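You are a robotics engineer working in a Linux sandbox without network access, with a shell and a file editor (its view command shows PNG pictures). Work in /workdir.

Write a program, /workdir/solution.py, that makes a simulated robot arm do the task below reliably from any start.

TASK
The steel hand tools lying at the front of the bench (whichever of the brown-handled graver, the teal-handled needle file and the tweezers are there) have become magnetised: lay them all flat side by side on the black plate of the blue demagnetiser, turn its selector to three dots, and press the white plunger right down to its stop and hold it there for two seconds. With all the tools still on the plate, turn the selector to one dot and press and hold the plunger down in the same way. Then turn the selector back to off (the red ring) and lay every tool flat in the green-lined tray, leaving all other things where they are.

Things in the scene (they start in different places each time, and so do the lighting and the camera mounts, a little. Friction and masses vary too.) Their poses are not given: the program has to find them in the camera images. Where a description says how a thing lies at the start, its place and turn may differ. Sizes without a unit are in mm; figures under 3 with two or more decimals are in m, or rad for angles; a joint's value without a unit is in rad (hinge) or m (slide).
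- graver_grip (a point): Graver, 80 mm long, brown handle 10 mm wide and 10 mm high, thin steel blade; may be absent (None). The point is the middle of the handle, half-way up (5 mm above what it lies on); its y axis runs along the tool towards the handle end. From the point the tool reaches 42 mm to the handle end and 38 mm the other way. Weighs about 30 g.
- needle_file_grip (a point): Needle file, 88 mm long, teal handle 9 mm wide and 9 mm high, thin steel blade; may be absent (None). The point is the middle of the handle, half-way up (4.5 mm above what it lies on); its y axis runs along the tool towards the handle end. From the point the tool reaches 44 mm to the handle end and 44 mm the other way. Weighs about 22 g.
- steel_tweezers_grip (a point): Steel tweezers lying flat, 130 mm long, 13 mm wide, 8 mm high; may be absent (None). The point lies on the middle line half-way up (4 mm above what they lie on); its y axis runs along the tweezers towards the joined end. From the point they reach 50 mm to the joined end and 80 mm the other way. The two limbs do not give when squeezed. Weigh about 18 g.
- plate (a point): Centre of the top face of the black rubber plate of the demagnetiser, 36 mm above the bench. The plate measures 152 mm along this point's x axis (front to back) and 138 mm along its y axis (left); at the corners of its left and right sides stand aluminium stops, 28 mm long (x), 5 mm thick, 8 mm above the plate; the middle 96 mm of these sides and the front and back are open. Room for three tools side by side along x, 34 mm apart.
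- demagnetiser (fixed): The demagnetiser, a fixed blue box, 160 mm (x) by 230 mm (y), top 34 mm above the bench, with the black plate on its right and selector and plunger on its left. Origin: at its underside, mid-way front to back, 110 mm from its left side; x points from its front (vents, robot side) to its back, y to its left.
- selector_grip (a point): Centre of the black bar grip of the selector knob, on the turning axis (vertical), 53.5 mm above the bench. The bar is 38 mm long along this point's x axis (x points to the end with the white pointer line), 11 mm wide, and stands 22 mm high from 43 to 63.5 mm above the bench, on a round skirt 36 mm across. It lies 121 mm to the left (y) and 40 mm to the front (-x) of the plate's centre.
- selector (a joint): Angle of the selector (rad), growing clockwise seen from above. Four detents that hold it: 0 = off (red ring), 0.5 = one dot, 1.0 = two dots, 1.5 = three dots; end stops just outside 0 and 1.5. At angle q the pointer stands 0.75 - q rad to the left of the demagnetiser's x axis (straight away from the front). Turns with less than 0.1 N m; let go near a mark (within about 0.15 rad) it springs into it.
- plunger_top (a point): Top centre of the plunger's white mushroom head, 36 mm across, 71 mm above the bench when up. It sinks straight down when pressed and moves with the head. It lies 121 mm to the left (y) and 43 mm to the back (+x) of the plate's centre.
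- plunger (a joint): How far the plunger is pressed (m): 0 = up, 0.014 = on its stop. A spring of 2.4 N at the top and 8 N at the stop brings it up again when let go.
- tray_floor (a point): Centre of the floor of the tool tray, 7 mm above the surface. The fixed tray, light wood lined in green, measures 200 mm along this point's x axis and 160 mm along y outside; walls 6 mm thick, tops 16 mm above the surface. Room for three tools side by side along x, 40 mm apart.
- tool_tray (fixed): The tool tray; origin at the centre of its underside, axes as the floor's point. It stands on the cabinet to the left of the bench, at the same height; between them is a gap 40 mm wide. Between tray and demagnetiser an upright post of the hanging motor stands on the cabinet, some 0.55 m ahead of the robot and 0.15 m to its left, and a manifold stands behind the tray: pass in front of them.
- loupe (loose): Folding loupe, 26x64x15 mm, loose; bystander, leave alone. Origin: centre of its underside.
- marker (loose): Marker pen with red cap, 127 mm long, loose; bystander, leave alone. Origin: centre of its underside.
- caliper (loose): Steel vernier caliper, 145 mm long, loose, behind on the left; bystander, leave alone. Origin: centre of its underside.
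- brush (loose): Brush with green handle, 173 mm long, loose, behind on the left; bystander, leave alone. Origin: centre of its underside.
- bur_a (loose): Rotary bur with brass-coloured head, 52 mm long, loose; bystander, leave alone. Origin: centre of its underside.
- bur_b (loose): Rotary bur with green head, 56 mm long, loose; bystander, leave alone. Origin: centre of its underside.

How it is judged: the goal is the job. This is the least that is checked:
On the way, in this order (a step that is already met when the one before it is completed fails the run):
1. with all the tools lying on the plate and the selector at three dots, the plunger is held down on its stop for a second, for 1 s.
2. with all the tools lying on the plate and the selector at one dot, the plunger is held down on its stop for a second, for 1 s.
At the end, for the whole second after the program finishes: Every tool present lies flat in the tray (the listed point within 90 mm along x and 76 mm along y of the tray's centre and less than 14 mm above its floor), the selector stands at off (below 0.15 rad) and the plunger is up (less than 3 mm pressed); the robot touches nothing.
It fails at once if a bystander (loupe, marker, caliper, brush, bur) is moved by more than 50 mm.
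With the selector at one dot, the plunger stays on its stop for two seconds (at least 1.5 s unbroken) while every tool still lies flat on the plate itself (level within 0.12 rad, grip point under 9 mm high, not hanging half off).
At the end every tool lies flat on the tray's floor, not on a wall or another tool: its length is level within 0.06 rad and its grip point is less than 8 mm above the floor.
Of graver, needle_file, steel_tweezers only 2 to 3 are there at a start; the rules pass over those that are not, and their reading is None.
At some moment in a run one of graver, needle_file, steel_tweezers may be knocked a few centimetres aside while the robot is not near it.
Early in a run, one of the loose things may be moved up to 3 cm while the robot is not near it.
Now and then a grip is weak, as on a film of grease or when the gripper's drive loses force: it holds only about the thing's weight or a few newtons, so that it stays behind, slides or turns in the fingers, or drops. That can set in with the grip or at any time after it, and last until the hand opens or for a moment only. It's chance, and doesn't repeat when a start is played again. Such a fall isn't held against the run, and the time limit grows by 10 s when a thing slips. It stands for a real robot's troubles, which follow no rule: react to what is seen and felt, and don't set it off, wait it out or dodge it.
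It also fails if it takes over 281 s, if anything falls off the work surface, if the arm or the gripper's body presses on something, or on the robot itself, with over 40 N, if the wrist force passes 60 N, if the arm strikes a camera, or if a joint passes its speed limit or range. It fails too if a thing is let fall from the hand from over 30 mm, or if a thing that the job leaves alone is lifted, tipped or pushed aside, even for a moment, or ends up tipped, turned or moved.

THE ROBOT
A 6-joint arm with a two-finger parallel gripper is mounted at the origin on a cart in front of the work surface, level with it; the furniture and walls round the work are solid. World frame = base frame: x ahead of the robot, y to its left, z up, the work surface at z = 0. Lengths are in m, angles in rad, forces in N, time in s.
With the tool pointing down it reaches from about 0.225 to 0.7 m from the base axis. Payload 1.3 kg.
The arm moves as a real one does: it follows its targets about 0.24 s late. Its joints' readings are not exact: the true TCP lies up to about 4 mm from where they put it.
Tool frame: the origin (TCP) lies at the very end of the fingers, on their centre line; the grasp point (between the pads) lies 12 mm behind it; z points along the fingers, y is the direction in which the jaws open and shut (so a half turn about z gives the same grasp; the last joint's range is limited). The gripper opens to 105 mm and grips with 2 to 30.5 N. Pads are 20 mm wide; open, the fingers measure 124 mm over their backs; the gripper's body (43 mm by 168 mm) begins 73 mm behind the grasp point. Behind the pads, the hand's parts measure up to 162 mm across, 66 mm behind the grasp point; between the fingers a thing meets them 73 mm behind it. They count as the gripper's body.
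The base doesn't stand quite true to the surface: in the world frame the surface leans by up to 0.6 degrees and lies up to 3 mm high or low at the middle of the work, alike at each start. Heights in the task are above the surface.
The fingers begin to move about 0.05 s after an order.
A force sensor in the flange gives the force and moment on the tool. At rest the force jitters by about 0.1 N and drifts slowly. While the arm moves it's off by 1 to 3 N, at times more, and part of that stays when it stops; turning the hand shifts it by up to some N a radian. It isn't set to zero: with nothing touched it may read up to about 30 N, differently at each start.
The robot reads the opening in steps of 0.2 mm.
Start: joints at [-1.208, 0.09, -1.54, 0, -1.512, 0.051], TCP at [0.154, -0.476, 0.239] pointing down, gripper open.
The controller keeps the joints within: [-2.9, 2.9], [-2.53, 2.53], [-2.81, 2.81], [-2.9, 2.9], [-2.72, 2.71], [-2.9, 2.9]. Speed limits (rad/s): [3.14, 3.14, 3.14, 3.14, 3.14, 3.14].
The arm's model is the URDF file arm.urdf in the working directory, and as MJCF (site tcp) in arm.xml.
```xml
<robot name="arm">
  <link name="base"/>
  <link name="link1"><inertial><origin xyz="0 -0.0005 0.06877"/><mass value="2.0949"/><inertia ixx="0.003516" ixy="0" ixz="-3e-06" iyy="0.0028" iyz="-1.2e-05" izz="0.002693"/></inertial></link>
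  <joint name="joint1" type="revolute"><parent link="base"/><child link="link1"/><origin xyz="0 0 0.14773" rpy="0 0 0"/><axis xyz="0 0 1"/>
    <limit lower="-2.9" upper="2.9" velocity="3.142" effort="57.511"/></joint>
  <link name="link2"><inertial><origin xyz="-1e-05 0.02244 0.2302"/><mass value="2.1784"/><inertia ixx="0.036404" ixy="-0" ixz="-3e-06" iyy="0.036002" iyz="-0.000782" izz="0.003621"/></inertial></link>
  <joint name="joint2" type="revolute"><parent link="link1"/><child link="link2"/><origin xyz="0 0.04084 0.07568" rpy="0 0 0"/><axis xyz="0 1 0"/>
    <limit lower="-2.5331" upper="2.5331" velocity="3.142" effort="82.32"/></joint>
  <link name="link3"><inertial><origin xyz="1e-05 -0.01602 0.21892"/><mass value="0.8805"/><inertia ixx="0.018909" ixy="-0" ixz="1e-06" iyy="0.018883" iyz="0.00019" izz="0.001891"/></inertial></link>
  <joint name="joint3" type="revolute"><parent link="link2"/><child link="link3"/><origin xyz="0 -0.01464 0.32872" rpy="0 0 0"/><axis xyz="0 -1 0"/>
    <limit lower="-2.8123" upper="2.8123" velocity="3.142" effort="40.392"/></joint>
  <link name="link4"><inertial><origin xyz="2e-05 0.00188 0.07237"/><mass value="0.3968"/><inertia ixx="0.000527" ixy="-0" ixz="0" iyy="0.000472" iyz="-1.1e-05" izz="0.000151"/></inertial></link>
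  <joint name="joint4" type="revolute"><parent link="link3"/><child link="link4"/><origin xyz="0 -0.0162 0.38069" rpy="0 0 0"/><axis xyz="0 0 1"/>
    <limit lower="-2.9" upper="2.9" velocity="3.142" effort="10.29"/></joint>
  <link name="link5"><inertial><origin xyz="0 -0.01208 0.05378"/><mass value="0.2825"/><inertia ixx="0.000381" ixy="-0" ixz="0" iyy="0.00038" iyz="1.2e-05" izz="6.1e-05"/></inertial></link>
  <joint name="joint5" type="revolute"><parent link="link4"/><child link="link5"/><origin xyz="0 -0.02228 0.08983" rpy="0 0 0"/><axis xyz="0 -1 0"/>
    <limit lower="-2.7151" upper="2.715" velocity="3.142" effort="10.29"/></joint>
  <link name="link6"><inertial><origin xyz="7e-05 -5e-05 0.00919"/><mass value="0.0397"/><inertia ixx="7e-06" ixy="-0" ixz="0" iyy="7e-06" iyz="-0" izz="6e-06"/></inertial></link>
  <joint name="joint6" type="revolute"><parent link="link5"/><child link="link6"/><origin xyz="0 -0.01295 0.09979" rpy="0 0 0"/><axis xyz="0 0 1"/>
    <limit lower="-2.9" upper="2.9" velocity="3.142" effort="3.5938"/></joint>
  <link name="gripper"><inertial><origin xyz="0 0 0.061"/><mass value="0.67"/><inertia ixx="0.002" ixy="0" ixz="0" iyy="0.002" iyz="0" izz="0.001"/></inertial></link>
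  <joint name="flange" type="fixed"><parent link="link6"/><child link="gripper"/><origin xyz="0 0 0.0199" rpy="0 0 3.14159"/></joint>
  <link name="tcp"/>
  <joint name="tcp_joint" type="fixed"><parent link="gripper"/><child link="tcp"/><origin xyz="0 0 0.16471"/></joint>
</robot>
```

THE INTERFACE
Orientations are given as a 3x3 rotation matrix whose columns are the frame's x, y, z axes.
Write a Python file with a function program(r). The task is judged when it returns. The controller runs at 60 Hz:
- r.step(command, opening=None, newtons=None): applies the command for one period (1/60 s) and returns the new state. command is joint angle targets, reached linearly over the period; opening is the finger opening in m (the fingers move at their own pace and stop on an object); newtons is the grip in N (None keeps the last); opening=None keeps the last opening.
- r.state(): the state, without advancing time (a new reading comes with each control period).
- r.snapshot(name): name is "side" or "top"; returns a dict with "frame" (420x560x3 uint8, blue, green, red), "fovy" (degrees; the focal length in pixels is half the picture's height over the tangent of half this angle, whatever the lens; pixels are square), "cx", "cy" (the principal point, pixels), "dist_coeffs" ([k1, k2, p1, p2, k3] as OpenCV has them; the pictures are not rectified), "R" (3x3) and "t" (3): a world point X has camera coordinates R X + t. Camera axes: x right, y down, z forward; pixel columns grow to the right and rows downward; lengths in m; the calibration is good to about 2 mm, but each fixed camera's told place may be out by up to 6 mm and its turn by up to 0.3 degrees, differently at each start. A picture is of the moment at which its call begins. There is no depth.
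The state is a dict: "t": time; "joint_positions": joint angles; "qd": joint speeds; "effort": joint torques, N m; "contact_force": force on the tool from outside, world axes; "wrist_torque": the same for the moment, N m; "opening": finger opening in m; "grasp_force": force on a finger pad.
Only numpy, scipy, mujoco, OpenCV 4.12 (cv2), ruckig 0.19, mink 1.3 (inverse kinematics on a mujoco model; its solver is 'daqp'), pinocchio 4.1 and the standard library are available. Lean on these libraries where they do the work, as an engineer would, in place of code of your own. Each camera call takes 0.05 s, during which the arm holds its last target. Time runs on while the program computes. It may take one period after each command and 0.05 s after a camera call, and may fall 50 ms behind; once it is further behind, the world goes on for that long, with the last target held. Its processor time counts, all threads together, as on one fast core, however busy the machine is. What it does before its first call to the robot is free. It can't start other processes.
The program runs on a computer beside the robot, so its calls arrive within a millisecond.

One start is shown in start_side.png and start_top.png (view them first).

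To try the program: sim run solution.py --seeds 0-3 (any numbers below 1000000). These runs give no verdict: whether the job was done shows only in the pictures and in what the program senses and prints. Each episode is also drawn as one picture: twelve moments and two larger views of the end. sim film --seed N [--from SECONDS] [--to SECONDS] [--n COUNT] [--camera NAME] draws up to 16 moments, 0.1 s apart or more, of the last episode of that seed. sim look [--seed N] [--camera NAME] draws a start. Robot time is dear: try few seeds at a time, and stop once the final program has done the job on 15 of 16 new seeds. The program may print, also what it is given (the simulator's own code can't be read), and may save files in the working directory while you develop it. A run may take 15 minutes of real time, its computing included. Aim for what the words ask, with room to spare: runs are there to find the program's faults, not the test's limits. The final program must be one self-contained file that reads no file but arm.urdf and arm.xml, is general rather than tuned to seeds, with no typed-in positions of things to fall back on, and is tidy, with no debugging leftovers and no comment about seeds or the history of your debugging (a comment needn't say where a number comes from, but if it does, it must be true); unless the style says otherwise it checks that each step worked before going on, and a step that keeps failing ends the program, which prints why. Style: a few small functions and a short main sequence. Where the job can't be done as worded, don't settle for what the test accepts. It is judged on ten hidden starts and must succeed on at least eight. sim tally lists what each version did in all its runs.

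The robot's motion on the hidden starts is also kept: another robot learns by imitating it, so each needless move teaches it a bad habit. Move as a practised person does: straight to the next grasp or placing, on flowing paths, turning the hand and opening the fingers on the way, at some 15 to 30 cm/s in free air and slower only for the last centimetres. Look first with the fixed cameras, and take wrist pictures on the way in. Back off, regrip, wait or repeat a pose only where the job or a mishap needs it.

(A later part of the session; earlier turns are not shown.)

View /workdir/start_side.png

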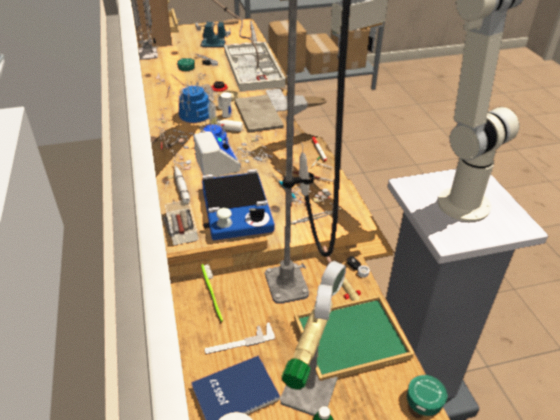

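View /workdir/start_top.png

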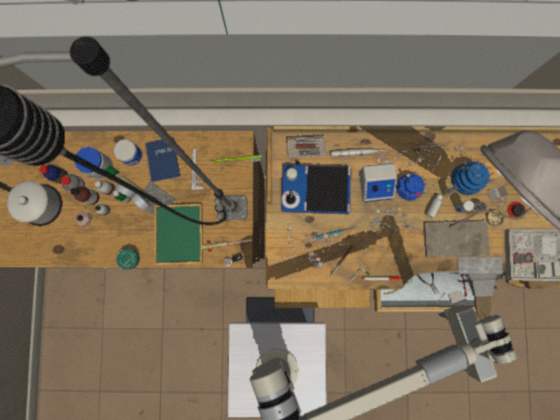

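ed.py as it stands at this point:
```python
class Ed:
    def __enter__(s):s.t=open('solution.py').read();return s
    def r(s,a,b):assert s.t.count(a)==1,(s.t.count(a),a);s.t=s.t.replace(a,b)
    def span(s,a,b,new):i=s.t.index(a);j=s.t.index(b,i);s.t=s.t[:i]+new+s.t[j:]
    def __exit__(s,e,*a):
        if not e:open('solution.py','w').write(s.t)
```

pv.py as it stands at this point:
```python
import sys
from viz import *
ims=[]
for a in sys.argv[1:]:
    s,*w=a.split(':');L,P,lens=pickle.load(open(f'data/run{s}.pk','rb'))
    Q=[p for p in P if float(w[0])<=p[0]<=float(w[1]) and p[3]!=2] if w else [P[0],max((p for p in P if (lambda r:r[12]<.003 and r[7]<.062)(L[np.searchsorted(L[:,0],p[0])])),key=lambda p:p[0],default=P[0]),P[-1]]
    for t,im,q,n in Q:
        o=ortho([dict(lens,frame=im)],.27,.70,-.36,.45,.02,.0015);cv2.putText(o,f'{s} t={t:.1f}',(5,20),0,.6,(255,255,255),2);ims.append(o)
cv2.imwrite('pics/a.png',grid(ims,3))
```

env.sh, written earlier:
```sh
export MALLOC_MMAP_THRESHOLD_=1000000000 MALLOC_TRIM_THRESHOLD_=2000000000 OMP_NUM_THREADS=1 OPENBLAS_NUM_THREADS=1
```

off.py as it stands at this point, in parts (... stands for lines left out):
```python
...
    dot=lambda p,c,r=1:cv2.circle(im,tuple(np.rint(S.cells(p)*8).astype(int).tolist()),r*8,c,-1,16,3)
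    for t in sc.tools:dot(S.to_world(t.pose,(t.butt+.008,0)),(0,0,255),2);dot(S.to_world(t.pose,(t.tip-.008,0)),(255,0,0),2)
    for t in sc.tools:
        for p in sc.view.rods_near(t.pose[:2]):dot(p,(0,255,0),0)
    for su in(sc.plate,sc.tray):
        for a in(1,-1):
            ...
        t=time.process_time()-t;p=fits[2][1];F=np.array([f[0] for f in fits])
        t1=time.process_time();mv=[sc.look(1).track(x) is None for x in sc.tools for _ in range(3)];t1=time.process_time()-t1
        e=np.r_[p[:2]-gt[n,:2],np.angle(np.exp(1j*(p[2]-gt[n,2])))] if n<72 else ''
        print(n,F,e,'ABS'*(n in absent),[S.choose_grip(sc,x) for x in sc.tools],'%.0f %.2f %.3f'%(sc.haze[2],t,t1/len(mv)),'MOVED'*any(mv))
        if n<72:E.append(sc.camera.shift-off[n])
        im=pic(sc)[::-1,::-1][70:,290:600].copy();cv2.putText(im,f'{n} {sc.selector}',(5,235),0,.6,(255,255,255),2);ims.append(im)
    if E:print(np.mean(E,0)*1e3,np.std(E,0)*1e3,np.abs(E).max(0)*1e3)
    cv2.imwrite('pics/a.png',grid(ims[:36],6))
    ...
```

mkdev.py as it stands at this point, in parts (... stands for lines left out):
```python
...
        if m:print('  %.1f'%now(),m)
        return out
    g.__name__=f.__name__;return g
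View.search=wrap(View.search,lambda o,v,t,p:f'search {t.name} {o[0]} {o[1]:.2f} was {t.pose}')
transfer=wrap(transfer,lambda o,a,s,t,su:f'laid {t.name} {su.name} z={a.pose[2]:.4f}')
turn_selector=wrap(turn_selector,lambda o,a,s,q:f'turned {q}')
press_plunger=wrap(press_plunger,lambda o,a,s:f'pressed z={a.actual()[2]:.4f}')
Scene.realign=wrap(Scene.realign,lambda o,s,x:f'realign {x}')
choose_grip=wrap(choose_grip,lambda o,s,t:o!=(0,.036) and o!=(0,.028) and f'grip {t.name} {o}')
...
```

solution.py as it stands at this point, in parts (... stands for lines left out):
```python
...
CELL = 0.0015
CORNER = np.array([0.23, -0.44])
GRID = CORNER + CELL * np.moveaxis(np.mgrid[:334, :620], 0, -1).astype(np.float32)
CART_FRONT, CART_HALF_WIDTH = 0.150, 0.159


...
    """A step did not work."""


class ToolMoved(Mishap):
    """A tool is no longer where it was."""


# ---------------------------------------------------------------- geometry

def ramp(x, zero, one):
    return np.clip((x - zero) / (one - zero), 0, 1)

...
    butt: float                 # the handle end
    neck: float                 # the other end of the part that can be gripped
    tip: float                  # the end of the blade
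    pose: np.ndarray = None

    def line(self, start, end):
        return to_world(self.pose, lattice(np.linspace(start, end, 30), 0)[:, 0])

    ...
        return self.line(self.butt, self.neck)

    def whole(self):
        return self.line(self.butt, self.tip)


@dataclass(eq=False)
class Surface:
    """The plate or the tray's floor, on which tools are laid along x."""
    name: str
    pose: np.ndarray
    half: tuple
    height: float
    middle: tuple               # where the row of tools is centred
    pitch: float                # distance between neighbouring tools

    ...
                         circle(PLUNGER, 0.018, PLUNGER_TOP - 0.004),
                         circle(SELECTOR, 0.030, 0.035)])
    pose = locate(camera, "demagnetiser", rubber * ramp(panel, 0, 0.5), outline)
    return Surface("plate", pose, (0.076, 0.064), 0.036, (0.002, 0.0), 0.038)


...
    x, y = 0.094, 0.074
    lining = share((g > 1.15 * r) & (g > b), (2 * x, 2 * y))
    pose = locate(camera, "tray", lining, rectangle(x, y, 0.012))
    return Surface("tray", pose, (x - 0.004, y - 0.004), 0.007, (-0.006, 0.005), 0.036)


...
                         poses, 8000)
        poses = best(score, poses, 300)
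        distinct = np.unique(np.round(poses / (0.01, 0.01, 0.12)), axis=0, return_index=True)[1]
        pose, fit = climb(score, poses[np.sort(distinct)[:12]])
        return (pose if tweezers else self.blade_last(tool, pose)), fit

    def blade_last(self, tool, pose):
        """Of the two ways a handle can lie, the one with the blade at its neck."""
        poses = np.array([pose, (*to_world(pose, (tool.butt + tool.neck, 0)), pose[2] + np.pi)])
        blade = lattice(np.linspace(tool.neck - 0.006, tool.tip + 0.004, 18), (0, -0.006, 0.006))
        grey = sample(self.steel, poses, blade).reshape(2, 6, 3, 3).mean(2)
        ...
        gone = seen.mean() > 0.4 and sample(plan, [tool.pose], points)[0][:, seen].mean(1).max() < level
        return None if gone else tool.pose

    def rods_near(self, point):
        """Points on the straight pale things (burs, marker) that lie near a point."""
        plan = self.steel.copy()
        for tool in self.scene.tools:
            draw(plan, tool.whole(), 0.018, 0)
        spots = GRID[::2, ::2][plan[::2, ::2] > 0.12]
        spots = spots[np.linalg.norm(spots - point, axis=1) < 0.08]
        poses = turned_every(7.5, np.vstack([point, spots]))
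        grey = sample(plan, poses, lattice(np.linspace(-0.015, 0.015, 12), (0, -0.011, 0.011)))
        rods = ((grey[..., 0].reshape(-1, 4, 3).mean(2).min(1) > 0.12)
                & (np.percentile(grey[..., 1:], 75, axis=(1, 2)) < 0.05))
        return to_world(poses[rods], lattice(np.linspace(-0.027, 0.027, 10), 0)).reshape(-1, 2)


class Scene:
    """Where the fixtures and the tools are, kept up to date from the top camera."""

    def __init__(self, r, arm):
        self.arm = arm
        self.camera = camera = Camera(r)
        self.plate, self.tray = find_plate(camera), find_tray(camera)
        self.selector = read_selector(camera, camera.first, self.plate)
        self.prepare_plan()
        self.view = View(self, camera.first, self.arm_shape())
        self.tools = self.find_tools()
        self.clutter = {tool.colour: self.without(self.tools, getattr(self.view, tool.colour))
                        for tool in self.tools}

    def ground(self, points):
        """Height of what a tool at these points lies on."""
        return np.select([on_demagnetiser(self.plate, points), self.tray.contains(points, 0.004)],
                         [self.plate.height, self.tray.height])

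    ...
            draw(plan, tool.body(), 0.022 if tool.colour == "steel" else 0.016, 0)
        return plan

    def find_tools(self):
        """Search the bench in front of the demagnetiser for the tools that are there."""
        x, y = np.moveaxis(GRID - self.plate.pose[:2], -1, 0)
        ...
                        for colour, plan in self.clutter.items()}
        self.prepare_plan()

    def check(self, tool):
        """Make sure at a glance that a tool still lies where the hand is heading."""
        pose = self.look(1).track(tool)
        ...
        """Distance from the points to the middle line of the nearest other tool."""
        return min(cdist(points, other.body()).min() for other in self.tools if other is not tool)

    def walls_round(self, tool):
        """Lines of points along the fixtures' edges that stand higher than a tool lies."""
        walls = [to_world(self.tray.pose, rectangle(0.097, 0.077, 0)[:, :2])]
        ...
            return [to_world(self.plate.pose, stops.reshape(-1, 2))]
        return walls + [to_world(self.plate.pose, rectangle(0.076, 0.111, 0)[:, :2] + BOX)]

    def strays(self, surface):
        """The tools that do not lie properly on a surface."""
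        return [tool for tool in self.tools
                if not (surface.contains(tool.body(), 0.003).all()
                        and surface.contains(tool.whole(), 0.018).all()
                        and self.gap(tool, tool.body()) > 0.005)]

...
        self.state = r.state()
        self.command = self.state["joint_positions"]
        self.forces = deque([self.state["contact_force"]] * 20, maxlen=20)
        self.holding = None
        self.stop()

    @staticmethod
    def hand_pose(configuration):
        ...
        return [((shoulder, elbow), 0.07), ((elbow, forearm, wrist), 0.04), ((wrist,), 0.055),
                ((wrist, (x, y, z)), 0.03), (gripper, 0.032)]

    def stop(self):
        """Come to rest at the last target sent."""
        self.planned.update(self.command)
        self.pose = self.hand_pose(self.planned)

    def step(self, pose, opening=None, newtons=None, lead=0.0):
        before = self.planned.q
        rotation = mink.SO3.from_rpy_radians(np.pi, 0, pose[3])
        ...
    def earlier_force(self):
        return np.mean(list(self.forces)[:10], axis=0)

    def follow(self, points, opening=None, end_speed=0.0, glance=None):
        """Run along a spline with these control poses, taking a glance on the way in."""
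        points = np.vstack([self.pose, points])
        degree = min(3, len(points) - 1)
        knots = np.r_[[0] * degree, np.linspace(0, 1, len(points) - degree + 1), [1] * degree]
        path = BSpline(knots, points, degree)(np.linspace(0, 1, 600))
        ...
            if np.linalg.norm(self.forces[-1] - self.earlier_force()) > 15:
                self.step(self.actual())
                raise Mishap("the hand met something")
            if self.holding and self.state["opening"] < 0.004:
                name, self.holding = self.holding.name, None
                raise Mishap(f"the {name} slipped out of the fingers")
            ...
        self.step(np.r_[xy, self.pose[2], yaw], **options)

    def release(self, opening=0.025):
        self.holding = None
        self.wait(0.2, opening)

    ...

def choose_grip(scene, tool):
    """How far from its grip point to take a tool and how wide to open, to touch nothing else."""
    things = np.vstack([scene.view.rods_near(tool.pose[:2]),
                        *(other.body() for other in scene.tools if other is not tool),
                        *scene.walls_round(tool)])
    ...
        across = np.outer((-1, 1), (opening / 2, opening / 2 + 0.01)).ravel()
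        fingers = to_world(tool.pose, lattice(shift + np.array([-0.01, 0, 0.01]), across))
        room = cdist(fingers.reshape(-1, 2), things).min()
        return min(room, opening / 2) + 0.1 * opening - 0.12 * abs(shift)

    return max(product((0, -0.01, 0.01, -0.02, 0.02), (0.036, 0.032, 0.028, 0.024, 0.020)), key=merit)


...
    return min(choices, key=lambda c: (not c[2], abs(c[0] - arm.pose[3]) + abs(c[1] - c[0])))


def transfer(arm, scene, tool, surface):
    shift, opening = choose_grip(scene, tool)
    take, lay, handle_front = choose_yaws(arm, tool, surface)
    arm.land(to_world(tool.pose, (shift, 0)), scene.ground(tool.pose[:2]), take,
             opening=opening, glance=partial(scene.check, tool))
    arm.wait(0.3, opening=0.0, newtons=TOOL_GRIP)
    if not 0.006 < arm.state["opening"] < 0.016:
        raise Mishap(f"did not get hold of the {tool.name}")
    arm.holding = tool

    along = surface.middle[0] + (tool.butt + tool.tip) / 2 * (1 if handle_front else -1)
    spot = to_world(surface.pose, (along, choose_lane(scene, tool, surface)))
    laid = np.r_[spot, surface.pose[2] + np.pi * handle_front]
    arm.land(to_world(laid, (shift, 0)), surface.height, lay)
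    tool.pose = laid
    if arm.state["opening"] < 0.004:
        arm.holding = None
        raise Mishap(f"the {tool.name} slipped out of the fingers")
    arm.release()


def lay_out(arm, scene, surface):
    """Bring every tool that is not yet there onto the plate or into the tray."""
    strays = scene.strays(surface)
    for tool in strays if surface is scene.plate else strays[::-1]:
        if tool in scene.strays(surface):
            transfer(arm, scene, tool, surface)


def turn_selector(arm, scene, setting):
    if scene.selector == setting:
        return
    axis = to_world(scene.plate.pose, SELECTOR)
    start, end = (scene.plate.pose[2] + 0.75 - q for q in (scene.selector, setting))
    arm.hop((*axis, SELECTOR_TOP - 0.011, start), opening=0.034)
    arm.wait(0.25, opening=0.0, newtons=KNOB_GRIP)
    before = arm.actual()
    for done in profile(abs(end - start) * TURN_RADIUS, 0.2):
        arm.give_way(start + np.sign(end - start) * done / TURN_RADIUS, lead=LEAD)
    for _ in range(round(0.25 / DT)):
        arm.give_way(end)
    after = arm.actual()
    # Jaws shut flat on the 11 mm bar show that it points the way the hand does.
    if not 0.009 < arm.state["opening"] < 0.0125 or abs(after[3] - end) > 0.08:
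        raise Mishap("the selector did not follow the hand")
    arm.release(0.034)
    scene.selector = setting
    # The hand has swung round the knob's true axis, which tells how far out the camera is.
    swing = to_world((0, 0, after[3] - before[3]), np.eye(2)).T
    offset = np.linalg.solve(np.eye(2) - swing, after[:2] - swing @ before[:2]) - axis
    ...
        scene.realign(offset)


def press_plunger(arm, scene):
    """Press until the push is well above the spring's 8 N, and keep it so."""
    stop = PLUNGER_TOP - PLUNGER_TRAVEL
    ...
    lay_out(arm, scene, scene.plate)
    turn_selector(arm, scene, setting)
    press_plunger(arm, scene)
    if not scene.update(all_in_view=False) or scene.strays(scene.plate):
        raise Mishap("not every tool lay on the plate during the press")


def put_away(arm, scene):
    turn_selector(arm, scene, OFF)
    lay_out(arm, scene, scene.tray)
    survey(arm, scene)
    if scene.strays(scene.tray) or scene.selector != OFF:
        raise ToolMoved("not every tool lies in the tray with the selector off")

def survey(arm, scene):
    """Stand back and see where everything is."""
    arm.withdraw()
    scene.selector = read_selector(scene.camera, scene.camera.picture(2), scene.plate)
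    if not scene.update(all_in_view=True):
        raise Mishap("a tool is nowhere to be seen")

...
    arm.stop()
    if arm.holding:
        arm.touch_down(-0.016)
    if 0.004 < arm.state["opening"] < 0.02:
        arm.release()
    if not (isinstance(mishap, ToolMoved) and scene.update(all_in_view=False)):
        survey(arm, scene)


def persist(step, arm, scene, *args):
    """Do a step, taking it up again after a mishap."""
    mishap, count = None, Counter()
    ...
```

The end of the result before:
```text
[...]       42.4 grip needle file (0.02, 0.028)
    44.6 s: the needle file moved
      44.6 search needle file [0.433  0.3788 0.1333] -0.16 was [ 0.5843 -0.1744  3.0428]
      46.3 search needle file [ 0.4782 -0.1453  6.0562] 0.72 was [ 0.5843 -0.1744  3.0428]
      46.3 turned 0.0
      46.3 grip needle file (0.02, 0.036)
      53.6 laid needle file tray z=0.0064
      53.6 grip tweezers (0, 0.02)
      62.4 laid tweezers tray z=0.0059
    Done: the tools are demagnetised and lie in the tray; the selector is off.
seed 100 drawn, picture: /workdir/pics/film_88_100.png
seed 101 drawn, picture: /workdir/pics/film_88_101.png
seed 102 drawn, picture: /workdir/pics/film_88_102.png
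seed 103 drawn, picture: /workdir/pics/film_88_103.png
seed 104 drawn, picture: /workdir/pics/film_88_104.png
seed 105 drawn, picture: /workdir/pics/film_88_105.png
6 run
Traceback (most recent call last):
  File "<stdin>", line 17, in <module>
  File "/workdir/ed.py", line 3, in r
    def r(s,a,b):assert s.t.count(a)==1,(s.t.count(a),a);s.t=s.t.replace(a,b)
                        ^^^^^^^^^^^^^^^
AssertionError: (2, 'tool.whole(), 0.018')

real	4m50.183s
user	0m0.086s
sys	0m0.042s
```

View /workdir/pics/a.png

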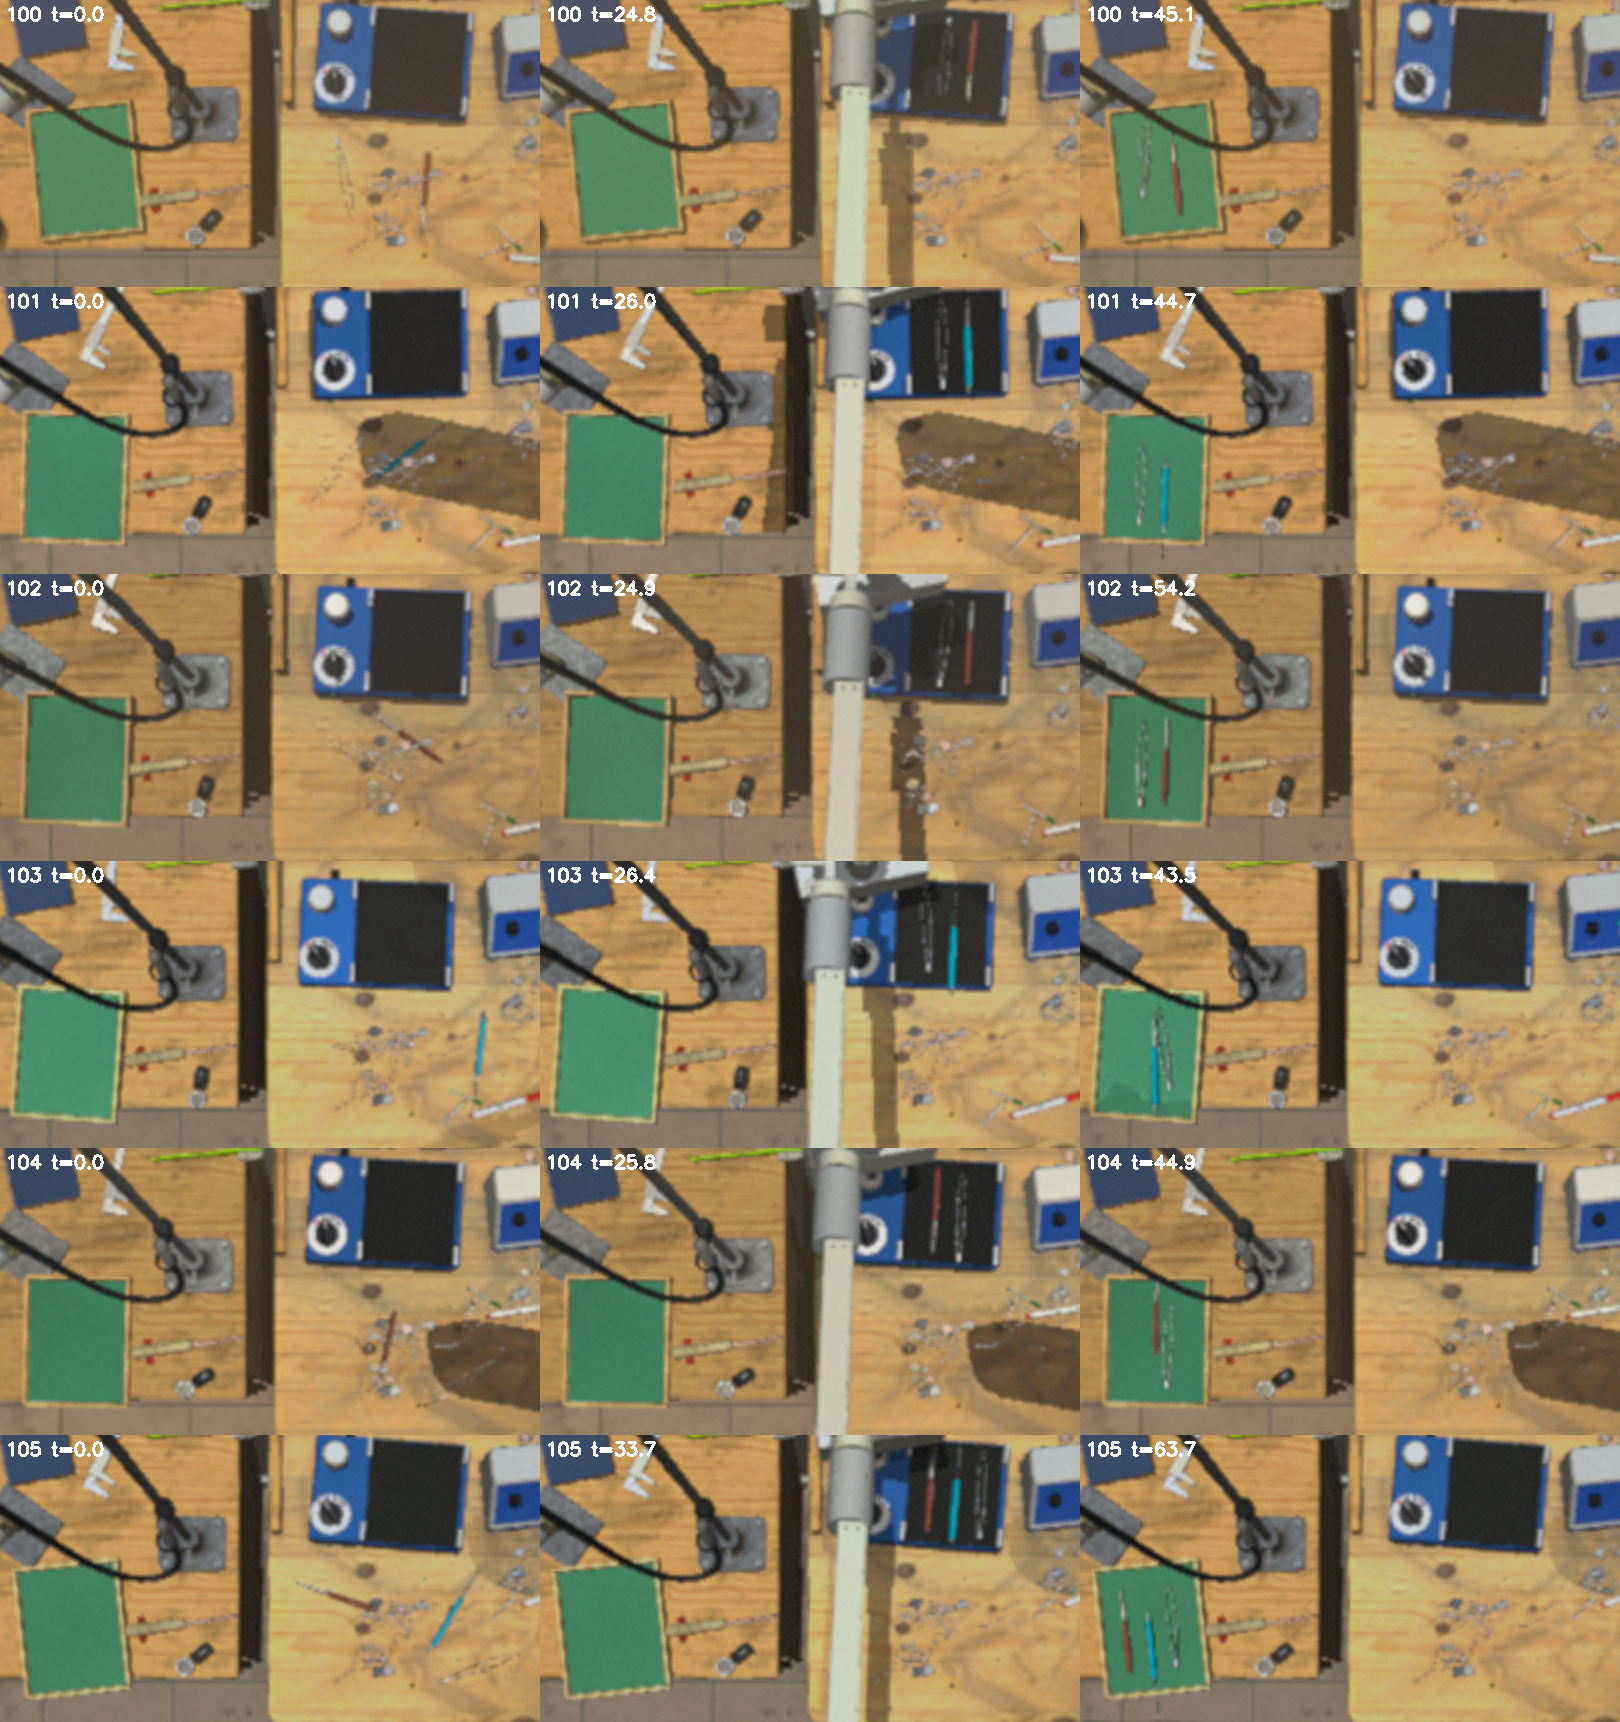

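```bash
cd /workdir; . ./env.sh; cat > e3.py <<'E'
from ed import Ed
with Ed() as e:
    e.r("= 0.150, 0.159","= 0.1535, 0.159")
    e.r('''class ToolMoved(Mishap):
    """A tool is no longer where it was."""
''','''class ToolMoved(Mishap):
    """A tool is not where it should be."""


class NothingThere(Mishap):
    """The fingers closed on nothing where the tweezers showed only faintly."""
''')
    e.r("    pose: np.ndarray = None\n","    pose: np.ndarray = None\n    doubtful: bool = False      # seen only faintly, and not yet held\n")
    e.r("    middle: tuple ","    slack: tuple                # by how much a tool's end may seem to pass the edges\n    middle: tuple ")
    e.r("0.036, (0.002, 0.0), 0.038)","0.036, (0.010, 0.003), (0.0, 0.0), 0.038)");e.r("(x - 0.004, y - 0.004), 0.007, (-0.006, 0.005), 0.036)","(x, y), 0.007, (0.004, 0.0), (-0.008, 0.004), 0.036)")
    e.r("surface.contains(tool.body(), 0.003)","surface.contains(tool.body(), surface.slack)")
    e.r("self.tray.contains(points, 0.004)","self.tray.contains(points)")
    e.r("contains(tool.whole(), 0.018","contains(tool.whole(), 0.02")
    e.span("    def rods_near","class Scene","\n")
    e.r("        pose, fit = climb(score, poses[np.sort(distinct)[:12]])\n        return (pose if tweezers else self.blade_last(tool, pose)), fit\n","        return climb(score, poses[np.sort(distinct)[:12]])\n")
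    e.r("np.array([pose, (*to_world(pose, (tool.butt + tool.neck, 0)), pose[2] + np.pi)])","np.array([pose, tool.end_for_end(pose)])")
    e.r('''self.line(self.butt, self.tip)
''','''self.line(self.butt, self.tip)

    def end_for_end(self, pose):
        """The other pose in which the handle would cover the same spot."""
        return np.r_[to_world(pose, (self.butt + self.neck, 0)), pose[2] + np.pi]
''')
    e.span("        self.selector = read_selector(camera","    def ground",'''        self.pointer = read_selector(camera, camera.first, self.plate)
        self.setting = self.pointer             # None while the selector may be between detents
        self.prepare_plan()
        self.view = View(self, camera.first, self.arm_shape())
        x, y = np.moveaxis(GRID - self.plate.pose[:2], -1, 0)
        self.front = np.uint8((to_local(self.plate.pose, GRID)[..., 0] < -0.09) & (x > -0.36) & (y < 0.2))
        self.tools = []
        self.seek(Tool("graver", "brown", 0.042, -0.038, -0.081))
        self.seek(Tool("needle file", "teal", 0.044, -0.044, -0.097))
        self.seek(Tool("tweezers", "steel", 0.050, -0.080, -0.080))
        self.tools.sort(key=lambda tool: tool.pose[1])
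        self.clutter = {colour: self.without(self.tools, getattr(self.view, colour))
                        for colour in ("brown", "teal", "steel")}

''')
    e.span("    def find_tools","    def look",'''    def seek(self, tool):
        """Add a tool to the list if it lies on the bench in front of the demagnetiser."""
        tweezers = tool.colour == "steel"
        plan = self.without(self.tools, getattr(self.view, tool.colour) * self.front)
        pose, fit = self.view.search(tool, plan)
        must_be_there = tweezers and len(self.tools) < 2
        if fit > (-0.15 if must_be_there else -0.025):
            tool.pose = pose if tweezers else self.view.blade_last(tool, pose)
            tool.doubtful = tweezers and fit < 0.05
            self.tools.append(tool)
        elif must_be_there:
            raise Mishap("cannot find two tools on the bench")

    def rule_out(self, tool):
        """What was taken for this tool is swarf: see whether it lies anywhere else."""
        self.tools.remove(tool)
        draw(self.front, tool.line(tool.butt, tool.butt - 0.016), 0.012, 0)
        self.seek(tool)
        self.clutter[tool.colour] = self.without(self.tools, self.clutter[tool.colour])

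''')
    e.span("    def check(self","    def gap(",'''    def check(self, tools):
        """Make sure at a glance that these tools still lie where they did."""
        view = self.look(1)
        for tool in tools:
            if view.track(tool) is None:
                raise ToolMoved(f"the {tool.name} moved")

    def update(self, all_in_view=False):
        """See where the tools lie now; return whether all are accounted for."""
        self.view = view = self.look(4)
        lying = [tool for tool in self.tools if tool is not self.arm.holding]
        found_all = True
        for tool in sorted(lying, key=lambda tool: tool.colour == "steel"):
            pose = view.track(tool)
            if pose is None:
                pose = self.find_again(tool, all_in_view)
            if pose is None:
                found_all = False
            else:
                tool.pose = pose
        return found_all

    def find_again(self, tool, all_in_view):
        """Search all of the work for a tool, leaving out the marks that were there at first."""
        view, tweezers = self.view, tool.colour == "steel"
        fresh = (getattr(view, tool.colour) - self.clutter[tool.colour]) * (view.hidden < 0.5)
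        for other in self.tools:
            if tweezers and other is not tool:
                draw(fresh, other.body(), 0.012, 0)
        pose, fit = view.search(tool, fresh)
        if fit < (-0.12 if all_in_view else 0):
            return None
        if not all_in_view and view.hidden_along(replace(tool, pose=pose)):
            return None
        # A blade does not show on every ground, but a knock or a fall seldom turns a tool far.
        return pose if tweezers or np.cos(pose[2] - tool.pose[2]) > 0 else tool.end_for_end(pose)

''')
    e.span("    def walls_round","    def strays",'''    def rods_near(self, point):
        """Points on the straight pale things (burs, marker) that lie near a point."""
        plan = np.where(self.view.hidden < 0.5, self.view.steel, self.clutter["steel"]) * self.front
        for tool in self.tools:
            draw(plan, tool.whole(), 0.018, 0)
        spots = GRID[::2, ::2][plan[::2, ::2] > 0.1]
        poses = turned_every(6, np.vstack([point, spots[np.linalg.norm(spots - point, axis=1) < 0.07]]))
        grey = sample(plan, poses, lattice(np.linspace(-0.017, 0.017, 15), (0, -0.01, 0.01)))
        grey = grey.reshape(-1, 5, 3, 3).mean(2)
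        rods = (grey[..., 0].min(1) > 0.11) & (np.sort(grey[..., 1:].max(2))[:, -2] < 0.04)
        return to_world(poses[rods], lattice(np.linspace(-0.03, 0.03, 11), 0)).reshape(-1, 2)

    def things_round(self, tool):
        """Points along the middle of everything that the fingers must miss when taking a tool."""
        things = [other.body() for other in self.tools if other is not tool]
        if on_demagnetiser(self.plate, tool.pose[:2]):
            stops = lattice(np.outer((-1, 1), (0.05, 0.06, 0.07)).ravel(), (-0.071, 0.071))
            knobs = [circle(centre, 0.014, 0)[:, :2] for centre in (SELECTOR, PLUNGER)]
            things.append(to_world(self.plate.pose, np.vstack([*stops, *knobs])))
        else:
            things += [to_world(self.plate.pose, rectangle(0.076, 0.111, 0)[:, :2] + BOX),
                       to_world(self.tray.pose, rectangle(0.098, 0.078, 0)[:, :2]),
                       self.rods_near(tool.pose[:2])]
        return np.vstack(things)

''')
    e.span("    things = np.vstack([scene.view.rods","    def merit","    things = scene.things_round(tool)\n\n")
    e.r("min(room, opening / 2) + 0.1 * opening - 0.12 * abs(shift)","min(room, opening / 2) + 0.1 * opening - 0.25 * abs(shift)")
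    e.r("(0.036, 0.032, 0.028, 0.024, 0.020)","(0.036, 0.032, 0.028, 0.025, 0.022, 0.019)")
    e.r('''        self.holding = None
        self.wait(0.2, opening)''','''        """Start to open the fingers; that takes about as long as a look at the scene."""
        self.holding = None
        self.step(self.pose, opening)''')
    e.span("def transfer(","def lay_out",'''def transfer(arm, scene, tool, surface):
    """Take a tool from where it lies and lay it on a surface."""
    shift, opening = choose_grip(scene, tool)
    take, lay, handle_front = choose_yaws(arm, tool, surface)
    arm.land(to_world(tool.pose, (shift, 0)), scene.ground(tool.pose[:2]), take,
             opening=opening, glance=(0.2, partial(scene.check, [tool])))
    arm.wait(0.05, opening=0.0, newtons=TOOL_GRIP)
    arm.holding = tool
    scene.update()              # while the fingers close
    arm.wait(0.05)
    if not 0.006 < arm.state["opening"] < 0.016:
        arm.holding = None
        raise (NothingThere if tool.doubtful else Mishap)(f"did not get hold of the {tool.name}")
    tool.doubtful = False

    along = max((tool.butt + tool.tip) / 2, -0.022) * (1 if handle_front else -1)
    while arm.holding:
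        spot = to_world(surface.pose, (surface.middle[0] + along, choose_lane(scene, tool, surface)))
        laid = np.r_[spot, surface.pose[2] + np.pi * handle_front]
        there = [other for other in scene.tools if other is not tool and surface.contains(other.pose[:2])]
        try:
            arm.land(to_world(laid, (shift, 0)), surface.height, lay,
                     glance=there and (0.3, partial(scene.check, there)))
            arm.check_grip()
            arm.release()
        except ToolMoved:
            arm.stop()
            scene.update()
        except Mishap:
            tool.pose[2] += arm.actual()[3] - take
            raise
    tool.pose = laid
    keep_track(scene)


def keep_track(scene, surface=None):
    """Make sure that no tool has gone missing, or has left the surface that it should lie on."""
    if not scene.update():
        raise Mishap("a tool has moved out of sight")
    if surface and scene.strays(surface):
        raise ToolMoved(f"not every tool lies on the {surface.name}")


''')
    e.span("            if self.holding and","    def hop(",'''            self.check_grip()
            if glance and np.linalg.norm((pose - points[-1])[:3]) < glance[0]:
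                glance[1]()
                glance = None

''')
    e.r('''        """Run along a spline with these control poses, taking a glance on the way in."""
        points = np.vstack([self.pose, points])
''','''        """Run along a spline with these control poses.

        A glance is a distance and a check, to be made on coming that close to the goal.
        """
        points = np.vstack([self.pose, points])
        if glance and np.linalg.norm((points[0] - points[-1])[:3]) < glance[0] + 0.05:
            glance = None
''')
    e.r("    def follow(",'''    def check_grip(self):
        if self.holding and self.state["opening"] < 0.004:
            name, self.holding = self.holding.name, None
            raise Mishap(f"the {name} slipped out of the fingers")

    def follow(''')
    e.r("        self.pose = self.hand_pose(self.planned)\n","        self.pose = self.hand_pose(self.planned)\n        self.wait(settle)\n");e.r("def stop(self):","def stop(self, settle=0.25):");e.r("        self.stop()\n","        self.stop(settle=0)\n")
    e.r("if scene.selector == setting:","if scene.setting == setting:");e.r("(scene.selector, setting))","(scene.pointer, setting))")
    e.r("    before = arm.actual()\n","    scene.setting, before = None, arm.actual()\n")
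    e.span("    scene.selector = setting\n","def press_plunger",'''    scene.setting = scene.pointer = setting
    if abs(end - start) > 0.4:
        # The hand has swung round the knob's true axis, which tells how far out the camera is.
        swing = to_world((0, 0, after[3] - before[3]), np.eye(2)).T
        offset = np.linalg.solve(np.eye(2) - swing, after[:2] - swing @ before[:2]) - axis
        if 0.002 < np.linalg.norm(offset) < 0.010:
            scene.realign(offset)
    keep_track(scene, scene.plate if setting != OFF else None)


''')
    e.span("    if not scene.update(all_in_view=False) or","def put_away","    keep_track(scene, scene.plate)\n\n\n")
    e.r("scene.selector != OFF","scene.setting != OFF")
    e.r("    scene.selector = read_selector(scene.camera, scene.camera.picture(2), scene.plate)\n","    scene.pointer = read_selector(scene.camera, scene.camera.picture(2), scene.plate)\n    if scene.pointer != scene.setting:\n        scene.setting = None\n")
    e.span("    if 0.004 < arm.state","def persist",'''    if 0.004 < arm.state["opening"] < 0.026 and not isinstance(mishap, ToolMoved):
        arm.release(0.03)
        arm.wait(0.2)
    if isinstance(mishap, ToolMoved) and scene.update():
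        return
    tried = arm.pose[:2]
    survey(arm, scene)
    for tool in [tool for tool in scene.tools if tool.doubtful and isinstance(mishap, NothingThere)]:
        if abs(to_local(tool.pose, tried)[1]) < 0.003:
            scene.rule_out(tool)


''')
t=open('off.py').read().replace("sc.view.rods_near","sc.rods_near").replace("sc.selector","sc.pointer").replace("(0,255,0),0)","(0,255,0),1)").replace("[S.choose_grip(sc,x) for x in sc.tools]","[g for x in sc.tools if (g:=S.choose_grip(sc,x))!=(0,.036)]");open('off.py','w').write(t)
t=open('mkdev.py').read().replace("o,v,t,p:f'search","o,v,t,p:(now() or t.colour=='steel') and f'search").replace("turn_selector=wrap","#").replace("press_plunger=wrap","#");open('mkdev.py','w').write(t)
E
python3 e3.py && python3 off.py 0 72 | grep '\[('| sed 's/\[[^(]*\[(/[(/'; cp pics/a.png pics/c.png; python3 pv.py 102:42:48; sim film --seed 102 --from 42.5 --to 46.2 --n 4 --camera side
```

View /workdir/pics/a.png

```text
1 [(-0.02, 0.032)] 6 0.43 0.014 
2 [(0, 0.028)] 2 0.50 0.016 
3 [(-0.01, 0.036)] 7 0.53 0.016 
4 [(0.01, 0.036), (0, 0.025)] 7 0.56 0.015 
5 [(0, 0.028)] 6 0.51 0.012 
7 [(-0.02, 0.036)] 0 0.47 0.014 
8 [(-0.02, 0.036)] 10 0.36 0.013 
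10 [(0, 0.022), (-0.01, 0.028)] 14 0.56 0.014 
11 [(0.02, 0.036)] 4 0.59 0.012 
14 [(0.02, 0.036), (-0.02, 0.025)] 5 0.49 0.012 
15 [(0, 0.025)] 25 0.54 0.013 
16 [(-0.02, 0.019)] 8 0.61 0.013 
17 [(-0.01, 0.036), (-0.01, 0.036)] 18 0.42 0.014 
19 [(-0.01, 0.019)] 8 0.31 0.011 
24 [(0, 0.025)] 3 0.48 0.015 
28 [(0, 0.028)] 5 0.43 0.014 
29 [(-0.02, 0.036)] 6 0.41 0.017 
30 [(0.02, 0.036)] 5 0.47 0.013 
33 [(0.02, 0.032), (0, 0.028)] 4 0.54 0.021 
34 [(0.01, 0.036)] 30 0.48 0.011 
35 [(0.02, 0.028)] 28 0.43 0.014 
36 [(0.02, 0.036)] 21 0.44 0.013 
37 [(0, 0.025), (0.02, 0.036)] 2 0.41 0.015 
38 [(0, 0.028), (0.01, 0.036)] 16 0.47 0.015 
39 [(0.02, 0.025)] 8 0.44 0.018 
41 [(0, 0.032)] 20 0.41 0.010 
42 [(0.02, 0.019)] 25 0.45 0.014 
43 [(0, 0.032)] 9 0.44 0.019 
44 [(0.02, 0.036), (0.02, 0.032)] 2 0.59 0.017 
45 [(-0.01, 0.036), (0.02, 0.036)] 4 0.46 0.013 
51 [(-0.02, 0.036)] 7 0.47 0.019 
54 [(0, 0.025)] 29 0.39 0.015 
55 [(-0.02, 0.036), (0.02, 0.032)] 1 0.48 0.013 
56 [(0, 0.025), (-0.02, 0.019)] 4 0.57 0.014 
58 [(-0.02, 0.036), (-0.02, 0.036)] 15 0.37 0.014 
59 [(0, 0.032)] 9 0.43 0.014 
60 [(0.02, 0.036)] 18 0.52 0.022 
62 [(0, 0.025)] 4 0.47 0.014 
64 [(0.01, 0.032), (-0.02, 0.036)] 10 0.35 0.011 
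66 [(0, 0.028), (0, 0.032)] 11 0.42 0.014 
67 [(-0.02, 0.036), (-0.02, 0.028)] 2 0.33 0.013 
68 [(-0.02, 0.036), (0.02, 0.032)] 23 0.39 0.014 
71 [(0.01, 0.036)] 35 0.36 0.013 
picture: /workdir/pics/part_0_102.png
```

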